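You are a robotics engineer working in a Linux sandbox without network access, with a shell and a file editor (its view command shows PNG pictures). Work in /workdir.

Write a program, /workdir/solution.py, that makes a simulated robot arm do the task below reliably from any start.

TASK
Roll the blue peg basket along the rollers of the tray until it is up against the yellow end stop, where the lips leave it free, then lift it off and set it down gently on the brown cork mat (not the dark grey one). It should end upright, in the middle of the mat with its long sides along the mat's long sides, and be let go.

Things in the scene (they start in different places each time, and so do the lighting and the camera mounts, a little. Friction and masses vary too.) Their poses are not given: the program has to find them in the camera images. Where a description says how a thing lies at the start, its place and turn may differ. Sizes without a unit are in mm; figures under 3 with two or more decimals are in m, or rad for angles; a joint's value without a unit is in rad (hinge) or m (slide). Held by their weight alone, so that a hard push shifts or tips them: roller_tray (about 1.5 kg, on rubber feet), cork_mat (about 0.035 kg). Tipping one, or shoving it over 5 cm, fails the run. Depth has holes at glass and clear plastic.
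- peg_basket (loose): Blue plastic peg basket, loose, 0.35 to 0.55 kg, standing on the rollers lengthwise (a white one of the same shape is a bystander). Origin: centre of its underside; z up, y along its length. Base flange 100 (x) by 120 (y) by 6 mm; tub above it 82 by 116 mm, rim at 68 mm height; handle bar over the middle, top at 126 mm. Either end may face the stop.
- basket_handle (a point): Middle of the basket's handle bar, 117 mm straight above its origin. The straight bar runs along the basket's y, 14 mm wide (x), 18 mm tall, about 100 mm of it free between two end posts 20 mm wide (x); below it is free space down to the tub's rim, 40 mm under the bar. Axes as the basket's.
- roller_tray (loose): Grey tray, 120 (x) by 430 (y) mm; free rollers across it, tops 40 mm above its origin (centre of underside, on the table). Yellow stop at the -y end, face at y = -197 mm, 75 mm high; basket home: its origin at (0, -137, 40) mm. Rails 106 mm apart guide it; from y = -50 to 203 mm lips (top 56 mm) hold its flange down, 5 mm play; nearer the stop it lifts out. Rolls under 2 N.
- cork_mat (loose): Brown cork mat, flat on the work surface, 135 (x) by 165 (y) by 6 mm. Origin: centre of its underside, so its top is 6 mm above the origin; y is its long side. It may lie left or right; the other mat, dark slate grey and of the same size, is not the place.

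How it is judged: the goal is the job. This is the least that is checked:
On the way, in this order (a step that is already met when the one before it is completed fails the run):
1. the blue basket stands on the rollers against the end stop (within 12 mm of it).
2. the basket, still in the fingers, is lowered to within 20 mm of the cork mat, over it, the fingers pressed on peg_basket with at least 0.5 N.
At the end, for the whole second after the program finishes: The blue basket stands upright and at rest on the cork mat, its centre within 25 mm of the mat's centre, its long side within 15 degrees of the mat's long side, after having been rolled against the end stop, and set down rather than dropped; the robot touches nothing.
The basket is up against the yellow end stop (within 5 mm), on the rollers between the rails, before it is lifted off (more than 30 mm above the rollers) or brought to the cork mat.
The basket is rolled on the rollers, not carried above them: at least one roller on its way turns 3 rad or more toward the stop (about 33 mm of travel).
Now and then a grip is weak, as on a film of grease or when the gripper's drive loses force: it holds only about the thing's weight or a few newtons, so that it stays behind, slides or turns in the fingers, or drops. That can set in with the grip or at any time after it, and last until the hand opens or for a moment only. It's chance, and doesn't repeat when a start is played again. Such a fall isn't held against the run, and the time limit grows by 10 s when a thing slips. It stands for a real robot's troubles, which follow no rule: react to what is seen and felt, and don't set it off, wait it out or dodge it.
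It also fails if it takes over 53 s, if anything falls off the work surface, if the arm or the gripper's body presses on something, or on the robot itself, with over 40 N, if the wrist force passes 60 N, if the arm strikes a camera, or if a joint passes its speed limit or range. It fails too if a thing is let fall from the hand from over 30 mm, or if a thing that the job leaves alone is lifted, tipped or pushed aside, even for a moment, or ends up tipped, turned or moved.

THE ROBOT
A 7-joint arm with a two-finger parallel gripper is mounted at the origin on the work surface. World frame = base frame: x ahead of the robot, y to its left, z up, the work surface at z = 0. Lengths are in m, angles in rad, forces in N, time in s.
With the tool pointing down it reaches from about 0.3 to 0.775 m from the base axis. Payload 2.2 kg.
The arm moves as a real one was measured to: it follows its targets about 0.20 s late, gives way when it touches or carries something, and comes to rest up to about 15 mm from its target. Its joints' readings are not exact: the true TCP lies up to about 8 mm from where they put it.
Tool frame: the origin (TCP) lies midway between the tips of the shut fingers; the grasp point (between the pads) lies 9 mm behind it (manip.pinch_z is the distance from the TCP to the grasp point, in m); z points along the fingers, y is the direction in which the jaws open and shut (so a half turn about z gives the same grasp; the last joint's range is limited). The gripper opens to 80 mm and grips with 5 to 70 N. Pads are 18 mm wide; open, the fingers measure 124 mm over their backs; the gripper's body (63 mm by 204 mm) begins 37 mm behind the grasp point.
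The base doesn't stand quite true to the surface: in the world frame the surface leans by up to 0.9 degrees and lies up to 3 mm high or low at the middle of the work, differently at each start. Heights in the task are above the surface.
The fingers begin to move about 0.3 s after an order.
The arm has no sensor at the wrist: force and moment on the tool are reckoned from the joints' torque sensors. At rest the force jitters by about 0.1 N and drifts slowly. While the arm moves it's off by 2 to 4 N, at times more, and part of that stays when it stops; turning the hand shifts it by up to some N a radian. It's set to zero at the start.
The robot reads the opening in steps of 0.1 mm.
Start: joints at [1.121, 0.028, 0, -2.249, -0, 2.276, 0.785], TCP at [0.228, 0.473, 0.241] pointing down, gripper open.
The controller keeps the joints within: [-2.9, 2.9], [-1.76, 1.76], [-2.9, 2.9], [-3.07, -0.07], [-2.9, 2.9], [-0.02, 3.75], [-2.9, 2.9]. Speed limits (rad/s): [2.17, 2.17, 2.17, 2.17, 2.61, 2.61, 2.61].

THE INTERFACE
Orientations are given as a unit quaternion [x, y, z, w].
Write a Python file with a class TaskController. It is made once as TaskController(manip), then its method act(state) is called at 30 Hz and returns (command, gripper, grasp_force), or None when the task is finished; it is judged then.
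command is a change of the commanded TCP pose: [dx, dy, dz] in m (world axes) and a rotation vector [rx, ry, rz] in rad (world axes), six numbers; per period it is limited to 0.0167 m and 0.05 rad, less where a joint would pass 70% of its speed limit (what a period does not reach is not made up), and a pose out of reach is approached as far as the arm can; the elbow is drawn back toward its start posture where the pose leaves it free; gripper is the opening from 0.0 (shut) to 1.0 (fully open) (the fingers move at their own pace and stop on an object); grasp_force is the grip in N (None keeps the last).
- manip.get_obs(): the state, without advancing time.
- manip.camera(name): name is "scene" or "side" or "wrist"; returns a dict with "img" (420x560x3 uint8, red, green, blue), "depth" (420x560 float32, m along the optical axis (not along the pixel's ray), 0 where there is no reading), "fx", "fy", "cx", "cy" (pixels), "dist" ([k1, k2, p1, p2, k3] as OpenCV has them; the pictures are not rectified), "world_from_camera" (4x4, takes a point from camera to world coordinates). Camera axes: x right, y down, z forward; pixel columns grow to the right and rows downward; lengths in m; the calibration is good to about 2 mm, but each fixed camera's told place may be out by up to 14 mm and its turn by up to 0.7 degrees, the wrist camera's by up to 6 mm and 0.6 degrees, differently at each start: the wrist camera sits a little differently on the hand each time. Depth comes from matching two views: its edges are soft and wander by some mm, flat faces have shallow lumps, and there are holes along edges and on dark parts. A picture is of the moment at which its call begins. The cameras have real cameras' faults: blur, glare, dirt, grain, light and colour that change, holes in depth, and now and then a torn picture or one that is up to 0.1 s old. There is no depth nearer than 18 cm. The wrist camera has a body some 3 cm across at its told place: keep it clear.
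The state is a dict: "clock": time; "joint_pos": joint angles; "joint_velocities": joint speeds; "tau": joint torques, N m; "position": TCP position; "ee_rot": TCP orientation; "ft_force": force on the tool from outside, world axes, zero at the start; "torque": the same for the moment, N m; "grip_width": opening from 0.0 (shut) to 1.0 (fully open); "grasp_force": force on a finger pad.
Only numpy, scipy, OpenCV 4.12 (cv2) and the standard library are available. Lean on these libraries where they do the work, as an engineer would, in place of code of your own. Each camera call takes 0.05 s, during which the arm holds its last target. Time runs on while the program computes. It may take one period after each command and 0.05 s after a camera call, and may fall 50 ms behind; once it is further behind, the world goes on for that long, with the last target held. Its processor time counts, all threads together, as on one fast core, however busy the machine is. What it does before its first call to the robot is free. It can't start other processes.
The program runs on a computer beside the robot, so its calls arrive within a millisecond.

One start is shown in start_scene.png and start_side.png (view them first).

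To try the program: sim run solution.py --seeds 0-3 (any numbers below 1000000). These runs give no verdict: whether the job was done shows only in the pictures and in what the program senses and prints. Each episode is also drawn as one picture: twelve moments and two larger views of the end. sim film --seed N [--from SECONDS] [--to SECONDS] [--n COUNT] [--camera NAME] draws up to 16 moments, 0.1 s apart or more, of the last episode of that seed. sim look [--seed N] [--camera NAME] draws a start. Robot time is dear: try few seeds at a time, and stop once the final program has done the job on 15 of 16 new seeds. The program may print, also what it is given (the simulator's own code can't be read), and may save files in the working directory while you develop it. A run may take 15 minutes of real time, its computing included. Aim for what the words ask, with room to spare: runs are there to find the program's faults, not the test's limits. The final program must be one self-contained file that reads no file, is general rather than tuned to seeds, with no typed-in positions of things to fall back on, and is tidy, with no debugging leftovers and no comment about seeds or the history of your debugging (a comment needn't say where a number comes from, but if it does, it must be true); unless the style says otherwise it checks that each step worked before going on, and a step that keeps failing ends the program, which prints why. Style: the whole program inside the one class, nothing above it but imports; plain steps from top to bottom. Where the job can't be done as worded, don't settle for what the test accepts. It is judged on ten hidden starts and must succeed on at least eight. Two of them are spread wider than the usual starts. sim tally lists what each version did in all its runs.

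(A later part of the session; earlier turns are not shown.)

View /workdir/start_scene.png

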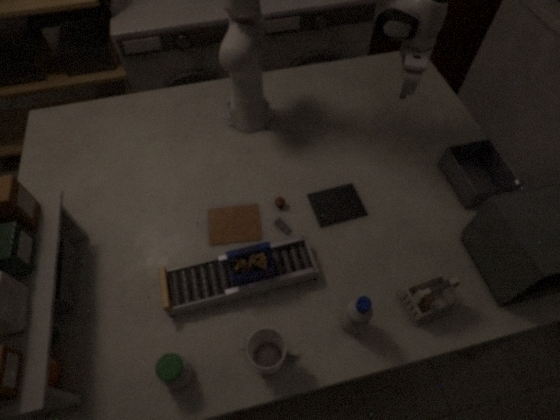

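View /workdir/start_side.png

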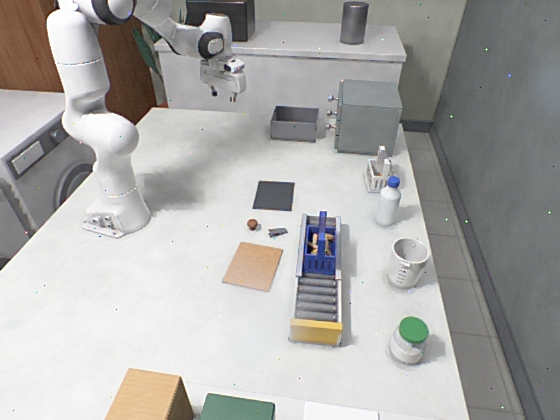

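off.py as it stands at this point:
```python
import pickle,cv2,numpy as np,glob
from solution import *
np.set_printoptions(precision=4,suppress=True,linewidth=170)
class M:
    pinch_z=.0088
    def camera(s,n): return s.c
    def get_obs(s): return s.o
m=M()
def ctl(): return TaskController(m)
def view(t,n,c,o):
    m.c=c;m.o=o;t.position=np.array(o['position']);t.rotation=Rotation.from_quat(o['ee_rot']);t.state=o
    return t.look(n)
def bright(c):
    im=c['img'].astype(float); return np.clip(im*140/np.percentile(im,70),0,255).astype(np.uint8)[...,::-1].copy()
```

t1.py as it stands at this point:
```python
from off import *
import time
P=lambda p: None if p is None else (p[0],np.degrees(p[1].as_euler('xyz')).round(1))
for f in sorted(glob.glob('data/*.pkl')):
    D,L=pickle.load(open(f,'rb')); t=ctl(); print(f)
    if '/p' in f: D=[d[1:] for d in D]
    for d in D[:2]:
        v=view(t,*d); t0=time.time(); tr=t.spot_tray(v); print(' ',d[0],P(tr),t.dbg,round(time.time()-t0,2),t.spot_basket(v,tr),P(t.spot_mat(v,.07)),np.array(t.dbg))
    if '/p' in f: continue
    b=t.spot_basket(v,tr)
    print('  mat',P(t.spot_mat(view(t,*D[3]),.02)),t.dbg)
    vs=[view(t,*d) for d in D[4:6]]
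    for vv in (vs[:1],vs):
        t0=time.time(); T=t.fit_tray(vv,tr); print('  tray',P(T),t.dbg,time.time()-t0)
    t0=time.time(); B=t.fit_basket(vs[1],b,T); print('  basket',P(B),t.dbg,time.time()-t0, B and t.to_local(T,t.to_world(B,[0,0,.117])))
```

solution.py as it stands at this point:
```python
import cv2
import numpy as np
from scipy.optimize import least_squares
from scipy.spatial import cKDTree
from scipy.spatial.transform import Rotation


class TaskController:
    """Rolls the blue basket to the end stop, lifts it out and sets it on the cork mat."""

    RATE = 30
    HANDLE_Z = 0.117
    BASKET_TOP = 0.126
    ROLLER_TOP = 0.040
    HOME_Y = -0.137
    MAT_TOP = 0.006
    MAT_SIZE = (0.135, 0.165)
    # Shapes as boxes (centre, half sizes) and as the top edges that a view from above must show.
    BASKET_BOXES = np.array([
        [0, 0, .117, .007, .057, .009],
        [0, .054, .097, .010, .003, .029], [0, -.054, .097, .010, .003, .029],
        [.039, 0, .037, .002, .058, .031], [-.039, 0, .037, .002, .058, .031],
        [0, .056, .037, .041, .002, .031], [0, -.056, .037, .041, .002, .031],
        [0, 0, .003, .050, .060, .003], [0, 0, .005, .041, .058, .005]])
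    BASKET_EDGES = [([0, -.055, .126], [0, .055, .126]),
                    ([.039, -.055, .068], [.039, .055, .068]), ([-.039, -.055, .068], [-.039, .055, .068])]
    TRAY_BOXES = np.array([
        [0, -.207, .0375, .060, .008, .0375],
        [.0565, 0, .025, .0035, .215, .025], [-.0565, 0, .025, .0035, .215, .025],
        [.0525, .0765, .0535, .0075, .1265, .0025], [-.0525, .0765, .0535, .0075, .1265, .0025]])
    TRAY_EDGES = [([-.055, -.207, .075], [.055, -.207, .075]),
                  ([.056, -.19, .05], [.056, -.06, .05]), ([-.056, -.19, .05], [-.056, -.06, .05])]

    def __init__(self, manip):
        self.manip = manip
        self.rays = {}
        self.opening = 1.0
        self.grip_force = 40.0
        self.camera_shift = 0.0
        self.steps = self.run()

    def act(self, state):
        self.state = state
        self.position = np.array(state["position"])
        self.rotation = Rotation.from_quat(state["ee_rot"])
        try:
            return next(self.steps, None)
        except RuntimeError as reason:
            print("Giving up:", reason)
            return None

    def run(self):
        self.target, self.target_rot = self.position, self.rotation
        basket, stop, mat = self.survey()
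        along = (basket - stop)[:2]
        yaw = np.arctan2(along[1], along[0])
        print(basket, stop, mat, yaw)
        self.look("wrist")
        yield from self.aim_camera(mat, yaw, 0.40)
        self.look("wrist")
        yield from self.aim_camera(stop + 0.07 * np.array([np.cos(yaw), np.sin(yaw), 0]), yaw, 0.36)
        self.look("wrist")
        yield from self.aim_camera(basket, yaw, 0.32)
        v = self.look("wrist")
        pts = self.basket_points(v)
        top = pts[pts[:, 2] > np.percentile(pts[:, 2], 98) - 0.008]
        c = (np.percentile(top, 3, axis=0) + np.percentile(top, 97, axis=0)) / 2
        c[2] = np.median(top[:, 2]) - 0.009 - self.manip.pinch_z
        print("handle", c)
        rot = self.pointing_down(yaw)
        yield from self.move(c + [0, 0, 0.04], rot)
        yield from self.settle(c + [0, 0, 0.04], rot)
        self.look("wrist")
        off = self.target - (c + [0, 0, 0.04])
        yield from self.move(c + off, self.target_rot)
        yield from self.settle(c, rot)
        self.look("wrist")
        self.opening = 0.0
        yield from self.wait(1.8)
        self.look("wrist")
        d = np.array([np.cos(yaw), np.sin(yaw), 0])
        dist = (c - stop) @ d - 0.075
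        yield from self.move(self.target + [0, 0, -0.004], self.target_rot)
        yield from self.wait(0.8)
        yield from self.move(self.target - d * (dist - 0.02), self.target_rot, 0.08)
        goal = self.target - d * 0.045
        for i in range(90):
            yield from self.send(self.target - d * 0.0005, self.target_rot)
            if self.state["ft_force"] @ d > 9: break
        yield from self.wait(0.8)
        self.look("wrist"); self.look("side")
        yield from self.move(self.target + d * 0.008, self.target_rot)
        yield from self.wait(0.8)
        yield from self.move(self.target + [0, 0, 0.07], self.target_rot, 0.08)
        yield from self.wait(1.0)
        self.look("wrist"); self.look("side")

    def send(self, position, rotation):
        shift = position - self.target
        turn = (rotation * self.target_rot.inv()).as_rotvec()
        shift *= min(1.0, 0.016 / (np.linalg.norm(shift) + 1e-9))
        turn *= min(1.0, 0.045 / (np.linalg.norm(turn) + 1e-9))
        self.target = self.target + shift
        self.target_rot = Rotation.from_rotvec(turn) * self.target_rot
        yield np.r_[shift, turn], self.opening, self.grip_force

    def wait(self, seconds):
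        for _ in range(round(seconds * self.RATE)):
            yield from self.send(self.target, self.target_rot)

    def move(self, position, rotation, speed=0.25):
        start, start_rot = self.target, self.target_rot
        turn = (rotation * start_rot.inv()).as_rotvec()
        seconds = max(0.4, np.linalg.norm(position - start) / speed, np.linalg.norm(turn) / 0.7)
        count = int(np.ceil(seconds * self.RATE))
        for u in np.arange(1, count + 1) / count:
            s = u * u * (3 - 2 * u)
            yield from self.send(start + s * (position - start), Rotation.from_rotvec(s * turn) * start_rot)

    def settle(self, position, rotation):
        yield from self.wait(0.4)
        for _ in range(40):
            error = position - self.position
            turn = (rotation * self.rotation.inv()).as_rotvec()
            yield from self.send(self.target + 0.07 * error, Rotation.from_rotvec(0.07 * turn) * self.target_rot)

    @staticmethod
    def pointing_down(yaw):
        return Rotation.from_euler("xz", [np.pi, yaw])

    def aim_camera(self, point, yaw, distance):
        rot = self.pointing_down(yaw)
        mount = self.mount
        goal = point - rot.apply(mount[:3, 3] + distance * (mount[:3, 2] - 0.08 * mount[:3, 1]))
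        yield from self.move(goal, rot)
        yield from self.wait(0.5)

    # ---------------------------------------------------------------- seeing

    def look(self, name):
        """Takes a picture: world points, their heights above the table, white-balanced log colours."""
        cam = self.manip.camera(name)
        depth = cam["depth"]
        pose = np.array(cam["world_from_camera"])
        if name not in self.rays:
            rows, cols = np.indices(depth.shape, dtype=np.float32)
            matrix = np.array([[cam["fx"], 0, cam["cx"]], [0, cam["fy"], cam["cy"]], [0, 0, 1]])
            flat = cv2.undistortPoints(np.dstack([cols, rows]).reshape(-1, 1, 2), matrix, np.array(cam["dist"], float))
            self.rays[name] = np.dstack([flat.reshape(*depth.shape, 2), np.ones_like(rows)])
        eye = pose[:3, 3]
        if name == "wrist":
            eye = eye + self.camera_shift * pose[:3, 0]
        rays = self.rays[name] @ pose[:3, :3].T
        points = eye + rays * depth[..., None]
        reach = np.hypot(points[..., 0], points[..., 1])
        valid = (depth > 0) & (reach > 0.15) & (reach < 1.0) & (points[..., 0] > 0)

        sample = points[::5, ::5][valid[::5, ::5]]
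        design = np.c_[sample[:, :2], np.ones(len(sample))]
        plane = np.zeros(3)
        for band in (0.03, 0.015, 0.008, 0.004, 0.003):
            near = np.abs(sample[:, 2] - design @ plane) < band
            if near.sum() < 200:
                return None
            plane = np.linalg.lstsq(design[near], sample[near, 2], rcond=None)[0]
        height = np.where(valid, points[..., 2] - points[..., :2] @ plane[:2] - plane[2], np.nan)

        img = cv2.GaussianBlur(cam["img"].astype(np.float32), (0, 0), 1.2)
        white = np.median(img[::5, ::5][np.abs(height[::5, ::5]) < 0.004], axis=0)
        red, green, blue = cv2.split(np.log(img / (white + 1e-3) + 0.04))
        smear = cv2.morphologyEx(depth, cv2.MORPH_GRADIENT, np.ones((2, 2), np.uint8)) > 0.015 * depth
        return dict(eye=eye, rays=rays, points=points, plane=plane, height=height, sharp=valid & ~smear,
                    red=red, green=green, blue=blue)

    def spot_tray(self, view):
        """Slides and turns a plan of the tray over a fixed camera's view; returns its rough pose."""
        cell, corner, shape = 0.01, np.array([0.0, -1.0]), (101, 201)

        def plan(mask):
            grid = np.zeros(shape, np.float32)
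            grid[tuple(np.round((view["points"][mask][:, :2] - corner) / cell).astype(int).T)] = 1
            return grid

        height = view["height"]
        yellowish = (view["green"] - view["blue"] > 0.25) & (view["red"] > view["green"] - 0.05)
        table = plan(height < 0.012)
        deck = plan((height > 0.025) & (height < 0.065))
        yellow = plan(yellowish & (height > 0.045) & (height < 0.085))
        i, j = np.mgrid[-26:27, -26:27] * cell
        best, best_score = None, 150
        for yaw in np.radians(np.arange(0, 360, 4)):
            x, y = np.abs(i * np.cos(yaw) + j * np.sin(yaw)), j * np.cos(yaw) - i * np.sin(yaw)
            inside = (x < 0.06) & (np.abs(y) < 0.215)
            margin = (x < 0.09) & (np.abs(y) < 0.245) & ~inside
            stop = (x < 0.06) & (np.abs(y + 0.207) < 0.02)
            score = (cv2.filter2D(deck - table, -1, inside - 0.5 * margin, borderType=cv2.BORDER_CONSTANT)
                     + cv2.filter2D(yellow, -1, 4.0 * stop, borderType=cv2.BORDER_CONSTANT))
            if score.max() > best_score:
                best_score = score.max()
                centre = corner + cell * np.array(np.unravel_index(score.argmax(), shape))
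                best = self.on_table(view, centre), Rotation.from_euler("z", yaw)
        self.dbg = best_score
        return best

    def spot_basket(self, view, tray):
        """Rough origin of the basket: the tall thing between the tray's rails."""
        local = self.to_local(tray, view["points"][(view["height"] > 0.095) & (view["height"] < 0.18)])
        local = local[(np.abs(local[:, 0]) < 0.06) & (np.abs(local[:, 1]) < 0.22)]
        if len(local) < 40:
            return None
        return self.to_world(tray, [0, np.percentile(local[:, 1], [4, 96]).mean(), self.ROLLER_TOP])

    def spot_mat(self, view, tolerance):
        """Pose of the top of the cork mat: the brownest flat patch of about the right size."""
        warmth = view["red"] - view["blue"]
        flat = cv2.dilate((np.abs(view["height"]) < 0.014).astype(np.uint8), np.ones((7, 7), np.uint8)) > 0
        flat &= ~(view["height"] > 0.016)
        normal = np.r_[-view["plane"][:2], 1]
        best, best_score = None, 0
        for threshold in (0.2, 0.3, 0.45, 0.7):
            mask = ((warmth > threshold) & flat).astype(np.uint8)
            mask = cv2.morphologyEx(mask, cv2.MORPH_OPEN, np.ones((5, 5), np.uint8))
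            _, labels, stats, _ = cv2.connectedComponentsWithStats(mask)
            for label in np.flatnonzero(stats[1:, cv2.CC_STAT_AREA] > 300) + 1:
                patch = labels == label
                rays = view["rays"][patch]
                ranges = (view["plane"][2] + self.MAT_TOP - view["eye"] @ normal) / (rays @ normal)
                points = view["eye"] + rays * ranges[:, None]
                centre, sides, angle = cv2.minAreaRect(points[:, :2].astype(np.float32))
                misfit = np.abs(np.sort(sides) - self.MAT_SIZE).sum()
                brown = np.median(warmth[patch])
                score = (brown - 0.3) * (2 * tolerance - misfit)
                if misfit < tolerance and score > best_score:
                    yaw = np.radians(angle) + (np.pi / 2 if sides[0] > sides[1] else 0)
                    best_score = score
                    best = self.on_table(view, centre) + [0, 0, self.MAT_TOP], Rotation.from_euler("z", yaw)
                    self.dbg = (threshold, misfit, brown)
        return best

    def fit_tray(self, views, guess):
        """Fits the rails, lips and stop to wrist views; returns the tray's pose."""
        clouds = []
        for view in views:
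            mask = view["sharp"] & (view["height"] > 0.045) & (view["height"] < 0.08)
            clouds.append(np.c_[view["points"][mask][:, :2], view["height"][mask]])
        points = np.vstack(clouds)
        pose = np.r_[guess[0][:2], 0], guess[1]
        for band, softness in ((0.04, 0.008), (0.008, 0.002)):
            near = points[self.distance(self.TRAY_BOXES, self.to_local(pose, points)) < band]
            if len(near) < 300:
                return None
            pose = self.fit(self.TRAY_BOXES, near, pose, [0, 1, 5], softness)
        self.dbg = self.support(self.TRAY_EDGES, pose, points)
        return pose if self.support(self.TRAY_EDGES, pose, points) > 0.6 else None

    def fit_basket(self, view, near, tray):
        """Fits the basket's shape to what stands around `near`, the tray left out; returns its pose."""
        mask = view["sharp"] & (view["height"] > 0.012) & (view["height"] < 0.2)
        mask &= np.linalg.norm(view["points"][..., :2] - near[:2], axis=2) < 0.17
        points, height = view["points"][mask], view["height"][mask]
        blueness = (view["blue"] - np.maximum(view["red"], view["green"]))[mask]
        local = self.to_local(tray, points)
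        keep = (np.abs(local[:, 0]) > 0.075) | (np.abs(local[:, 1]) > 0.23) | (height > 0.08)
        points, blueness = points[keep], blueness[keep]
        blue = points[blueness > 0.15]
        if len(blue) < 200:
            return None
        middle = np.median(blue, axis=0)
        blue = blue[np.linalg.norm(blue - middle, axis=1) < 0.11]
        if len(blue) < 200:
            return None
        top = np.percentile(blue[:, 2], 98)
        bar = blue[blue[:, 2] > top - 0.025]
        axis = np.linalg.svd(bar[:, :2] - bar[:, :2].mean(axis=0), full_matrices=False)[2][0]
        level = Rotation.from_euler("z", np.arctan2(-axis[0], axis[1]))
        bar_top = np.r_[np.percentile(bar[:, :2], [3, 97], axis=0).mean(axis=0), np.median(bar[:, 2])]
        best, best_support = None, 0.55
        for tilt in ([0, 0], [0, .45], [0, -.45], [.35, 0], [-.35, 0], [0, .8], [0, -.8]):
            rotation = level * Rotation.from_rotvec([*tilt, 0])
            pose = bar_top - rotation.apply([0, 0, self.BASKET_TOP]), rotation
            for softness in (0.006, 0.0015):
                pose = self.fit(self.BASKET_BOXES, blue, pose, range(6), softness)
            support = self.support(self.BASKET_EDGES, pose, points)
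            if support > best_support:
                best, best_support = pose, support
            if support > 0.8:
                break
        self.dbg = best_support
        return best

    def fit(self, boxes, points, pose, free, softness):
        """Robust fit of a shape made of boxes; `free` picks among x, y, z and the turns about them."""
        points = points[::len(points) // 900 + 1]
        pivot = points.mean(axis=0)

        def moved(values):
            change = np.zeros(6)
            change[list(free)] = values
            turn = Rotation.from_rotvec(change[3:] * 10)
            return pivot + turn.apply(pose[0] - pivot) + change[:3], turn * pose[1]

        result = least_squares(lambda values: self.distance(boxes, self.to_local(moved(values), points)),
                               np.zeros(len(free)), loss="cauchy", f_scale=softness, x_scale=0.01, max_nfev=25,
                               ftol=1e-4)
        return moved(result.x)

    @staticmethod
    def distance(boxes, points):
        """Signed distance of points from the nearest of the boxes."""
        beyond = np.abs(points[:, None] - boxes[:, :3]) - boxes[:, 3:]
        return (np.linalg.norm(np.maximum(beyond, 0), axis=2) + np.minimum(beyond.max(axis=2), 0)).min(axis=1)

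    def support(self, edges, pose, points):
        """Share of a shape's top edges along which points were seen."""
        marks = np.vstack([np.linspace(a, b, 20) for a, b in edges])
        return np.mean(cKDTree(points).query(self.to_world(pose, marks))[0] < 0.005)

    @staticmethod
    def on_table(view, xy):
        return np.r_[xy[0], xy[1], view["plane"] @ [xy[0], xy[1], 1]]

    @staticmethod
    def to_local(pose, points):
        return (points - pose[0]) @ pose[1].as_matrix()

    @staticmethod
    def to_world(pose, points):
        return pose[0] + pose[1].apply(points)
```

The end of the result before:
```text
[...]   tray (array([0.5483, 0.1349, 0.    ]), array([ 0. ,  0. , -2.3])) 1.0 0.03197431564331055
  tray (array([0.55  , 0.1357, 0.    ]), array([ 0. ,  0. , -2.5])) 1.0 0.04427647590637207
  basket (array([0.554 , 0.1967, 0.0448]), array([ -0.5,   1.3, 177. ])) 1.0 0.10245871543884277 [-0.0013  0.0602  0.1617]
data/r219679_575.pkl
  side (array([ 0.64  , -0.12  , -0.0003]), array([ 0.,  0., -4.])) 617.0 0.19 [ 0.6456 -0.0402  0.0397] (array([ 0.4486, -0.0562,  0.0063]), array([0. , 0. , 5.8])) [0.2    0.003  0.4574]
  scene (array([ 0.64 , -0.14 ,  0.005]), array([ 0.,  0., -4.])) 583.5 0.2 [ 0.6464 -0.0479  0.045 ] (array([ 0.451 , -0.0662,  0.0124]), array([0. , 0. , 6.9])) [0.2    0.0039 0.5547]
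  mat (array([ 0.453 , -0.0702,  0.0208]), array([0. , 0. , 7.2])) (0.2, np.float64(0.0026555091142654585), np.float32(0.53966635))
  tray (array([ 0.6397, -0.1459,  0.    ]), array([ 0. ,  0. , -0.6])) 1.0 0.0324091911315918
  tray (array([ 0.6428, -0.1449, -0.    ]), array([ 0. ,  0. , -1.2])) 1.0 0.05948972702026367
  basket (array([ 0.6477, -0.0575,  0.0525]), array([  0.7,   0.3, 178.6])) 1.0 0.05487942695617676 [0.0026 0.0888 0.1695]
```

```bash
cd /workdir; cat > edit2.py <<'E'
s=open('solution.py').read()
a=s.index('    def run(self'); b=s.index('    def send(')
s=s[:a]+'''    def run(self):
        self.target, self.target_rot = self.position, self.rotation
        view = self.look("side")
        tray = self.spot_tray(view); basket = self.spot_basket(view, tray); mat = self.spot_mat(view, 0.07)
        self.look("scene")
        self.look("wrist")
        yaw = tray[1].as_euler("zyx")[0] + np.pi / 2
        yield from self.aim_camera(mat[0], yaw, 0.40)
        mat = self.spot_mat(self.look("wrist"), 0.02)
        yield from self.aim_camera(self.to_world(tray, [0, -0.14, 0.06]), yaw, 0.36)
        v1 = self.look("wrist")
        yield from self.aim_camera(basket + [0, 0, 0.09], yaw, 0.32)
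        v2 = self.look("wrist")
        tray = self.fit_tray([v1, v2], tray)
        basket = self.fit_basket(v2, basket, tray)
        c = self.to_world(basket, [0, 0, self.HANDLE_Z - self.manip.pinch_z - 0.002])
        yaw = tray[1].as_euler("zyx")[0] + np.pi / 2
        rot = self.pointing_down(yaw)
        yield from self.move(c + [0, 0, 0.04], rot)
        yield from self.settle(c + [0, 0, 0.04], rot)
        yield from self.move(self.target - [0, 0, 0.04], self.target_rot)
        yield from self.settle(c, rot)
        self.look("wrist")
        self.opening = 0.0
        yield from self.wait(1.8)
        self.look("wrist")
        d = np.array([np.cos(yaw), np.sin(yaw), 0])
        dist = self.to_local(tray, c)[1] - self.HOME_Y
        print("handle", c, "home", c - d * dist, self.camera_shift)
        yield from self.move(self.target + [0, 0, -0.004], self.target_rot)
        yield from self.wait(0.8)
        yield from self.move(self.target - d * (dist - 0.02), self.target_rot, 0.08)
        for i in range(90):
            yield from self.send(self.target - d * 0.0005, self.target_rot)
            if self.state["ft_force"] @ d > 9: break
        yield from self.wait(0.8)
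        self.look("wrist"); self.look("side")
        yield from self.move(self.target + d * 0.008, self.target_rot)
        yield from self.wait(0.8)
        yield from self.move(self.target + [0, 0, 0.07], self.target_rot, 0.08)
        yield from self.wait(1.0)
        self.look("wrist"); self.look("side")
        yield from self.move(mat[0] + [0, 0, 0.21], self.target_rot, 0.2)
        yield from self.wait(0.6)
        self.look("wrist")
        yield from self.move(mat[0] + [0, 0, 0.135], self.target_rot, 0.1)
        for i in range(60):
            yield from self.send(self.target - [0, 0, 0.0007], self.target_rot)
        yield from self.wait(0.6)
        self.look("wrist")
        self.opening = 1.0
        yield from self.wait(1.5)
        print(mat[0])

'''+s[b:]
s=s.replace('''        mount = self.mount
''','''        mount = self.mount
''').replace('''            eye = eye + self.camera_shift * pose[:3, 0]
''','''            self.calibrate_wrist(cam)
            eye = eye + self.camera_shift * pose[:3, 0]
''').replace('''    def spot_tray(''','''    def calibrate_wrist(self, cam):
        """Finds the wrist camera's true sideways place from where it sees the open finger pads."""
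        hand = np.eye(4)
        hand[:3, :3], hand[:3, 3] = self.rotation.as_matrix(), self.position
        self.mount = np.linalg.inv(hand) @ cam["world_from_camera"]
        if self.state["grip_width"] < 0.99:
            return
        grey = cv2.GaussianBlur(cam["img"].astype(np.float32).mean(axis=2), (0, 0), 1.5)[-80:-30]
        middle = int(cam["cx"]) + 20
        grey /= np.percentile(grey[:, middle - 100:middle + 100], 75) + 1e-3
        self.brightest = np.maximum(self.brightest, grey)
        dark = self.brightest < 0.6
        left, right = middle - dark[:, middle::-1].argmax(axis=1), middle + dark[:, middle:].argmax(axis=1)
        gap = right - left
        pads = np.abs(gap / cam["fx"] - 0.69) < 0.06
        if pads.sum() >= 15:
            off_axis = np.median(((left + right) / 2 - cam["cx"])[pads] / gap[pads]) * self.MAX_OPENING
            self.camera_shift = np.clip(-off_axis - self.mount[1, 3], -0.007, 0.007)
            self.dbg = pads.sum(), np.median(gap[pads]), self.camera_shift

    def spot_tray(''').replace("        self.camera_shift = 0.0\n","        self.camera_shift = 0.0\n        self.brightest = 0.0\n").replace("    HANDLE_Z = 0.117\n","    MAX_OPENING = 0.080\n    HANDLE_Z = 0.117\n")
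open('solution.py','w').write(s)
E
python3 edit2.py; python3 -c "
from off import *
for f in sorted(glob.glob('data/*.pkl')):
    D,L=pickle.load(open(f,'rb')); t=ctl(); print(f,end=' ')
    if '/p' in f: D=[d[1:] for d in D]
    for d in D:
        if d[0]=='wrist': t.dbg=[0]; view(t,*d); print(np.array(t.dbg),end='')
    print()
"; mkdir -p old; mv data/* old; cat solution.py wrap.txt > dev.py; sim run dev.py --seeds 6-7
```

```text
data/p0.pkl [ 46.     275.      -0.0009][ 46.     275.      -0.0008][ 46.     275.      -0.0009][ 46.     275.      -0.0009][ 46.     275.      -0.0009]
data/p1.pkl [ 21.     287.      -0.0004][ 50.     283.      -0.0003][ 50.     283.      -0.0003][ 50.     283.5     -0.0003][ 50.     283.5     -0.0003]
data/p2.pkl [ 50.     276.5      0.0041][ 50.     277.       0.0041][ 50.     277.       0.0041][ 50.     277.       0.0041][ 50.     277.       0.0041]
data/r219678_152.pkl [ 50.     269.      -0.0002][ 50.     269.5     -0.0002][ 50.     270.      -0.0002][ 50.     270.       0.0001]
data/r219679_123.pkl [ 50.     280.5      0.0016][ 50.     280.5      0.0016][ 50.     281.       0.0016][ 50.     281.5      0.0024]
data/r219679_448.pkl [0][ 50.     274.5     -0.0014][ 50.     275.5     -0.0011][ 50.     276.      -0.0013]
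data/r219679_575.pkl [ 49.     289.      -0.0019][ 49.     289.      -0.0019][ 48.     289.      -0.0019][ 47.     290.      -0.0019]
seed 6: ran (31.79 s, 0.36 s of it while the program computed)
  peaks (forces smoothed over 0.04 s; joint_speed as a share of its limit): {'wrist_N': 8.51, 'joint_speed': 0.53}
  printed:
    handle [ 0.6456 -0.0538  0.159 ] home [ 0.6402 -0.2671  0.159 ] -0.0018849390862083985
    [ 0.4511 -0.07    0.0208]
    log data/r219839_575.pkl
seed 7: ran (32.37 s, 0.34 s of it while the program computed)
  peaks (forces smoothed over 0.04 s; joint_speed as a share of its limit): {'wrist_N': 12.33, 'joint_speed': 0.43}
  printed:
    handle [0.6752 0.1523 0.1591] home [ 0.6605 -0.1006  0.1591] 0.001514037446054447
    [0.4319 0.1912 0.0164]
    log data/r219838_123.pkl
seed 6 drawn, picture: /workdir/pics/film_9_6.png
seed 7 drawn, picture: /workdir/pics/film_9_7.png
2 run
```

```bash
cd /workdir; cat > pl.py <<'E'
from off import *
import sys
def plot(f,t0=0,t1=99):
    D,L=pickle.load(open(f,'rb')); L=[l for l in L if t0<=l['clock']<=t1]
    T=np.array([l['clock'] for l in L]); W=1900
    g=lambda k:np.array([l[k] for l in L])
    rot=np.degrees((Rotation.from_quat(g('trot'))*Rotation.from_quat(g('ee_rot')).inv()).as_rotvec())
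    P=g('position')
    pan=[('pos mm(rel end)',(P-[P[:,0].mean(),P[:,1].mean(),.2])*1e3,200,50),('target-pos mm',(g('target')-P)*1e3,25,5),('F',g('ft_force'),14,2),('M',g('torque'),1.5,.25),('rot err deg',rot,3,.5),('width mm, gripF',np.c_[g('grip_width')*80,g('grasp_force')]-30,50,10)]
    ims=[]
    for name,Y,r,st in pan:
        H=260; im=np.full((H,W,3),255,np.uint8); X=((T-T[0])/(T[-1]-T[0])*(W-1)).astype(int)
        for v in np.arange(-(r//st)*st,r+1e-6,st): y=int(H/2-v/r*H/2); cv2.line(im,(0,y),(W,y),(120,)*3 if abs(v)<1e-6 else (225,)*3)
        for s in range(int(T[0])+1,int(T[-1])+1):
            x=int((s-T[0])/(T[-1]-T[0])*(W-1)); cv2.line(im,(x,0),(x,H),(215,)*3); cv2.putText(im,str(s),(x,H-4),0,.4,(0,0,0))
        for k in range(Y.shape[1]): cv2.polylines(im,[np.c_[X,H/2-Y[:,k]/r*H/2].astype(np.int32)],False,[(0,0,255),(0,160,0),(255,0,0)][k],1)
        cv2.putText(im,f'{name} grid {st}',(5,15),0,.55,(0,0,0)); im[-1]=0; ims.append(im)
    return np.vstack(ims)
if __name__=='__main__': cv2.imwrite('m1.png',plot(sys.argv[1],*map(float,sys.argv[2:])))
E
python3 pl.py data/*_123.pkl 7; cp m1.png m2.png;python3 pl.py data/*_575.pkl 7; python3 -c "
from off import *
rows=[]
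for f in glob.glob('data/r*'):
    D,L=pickle.load(open(f,'rb')); rows.append(np.hstack([cv2.resize(bright(c),None,fx=.66,fy=.66) for n,c,o in D[6:] if n=='wrist']))
cv2.imwrite('m3.png',np.vstack(rows))"
```

View /workdir/m1.png

View /workdir/m2.png

View /workdir/m3.png

View /workdir/pics/film_9_7.png

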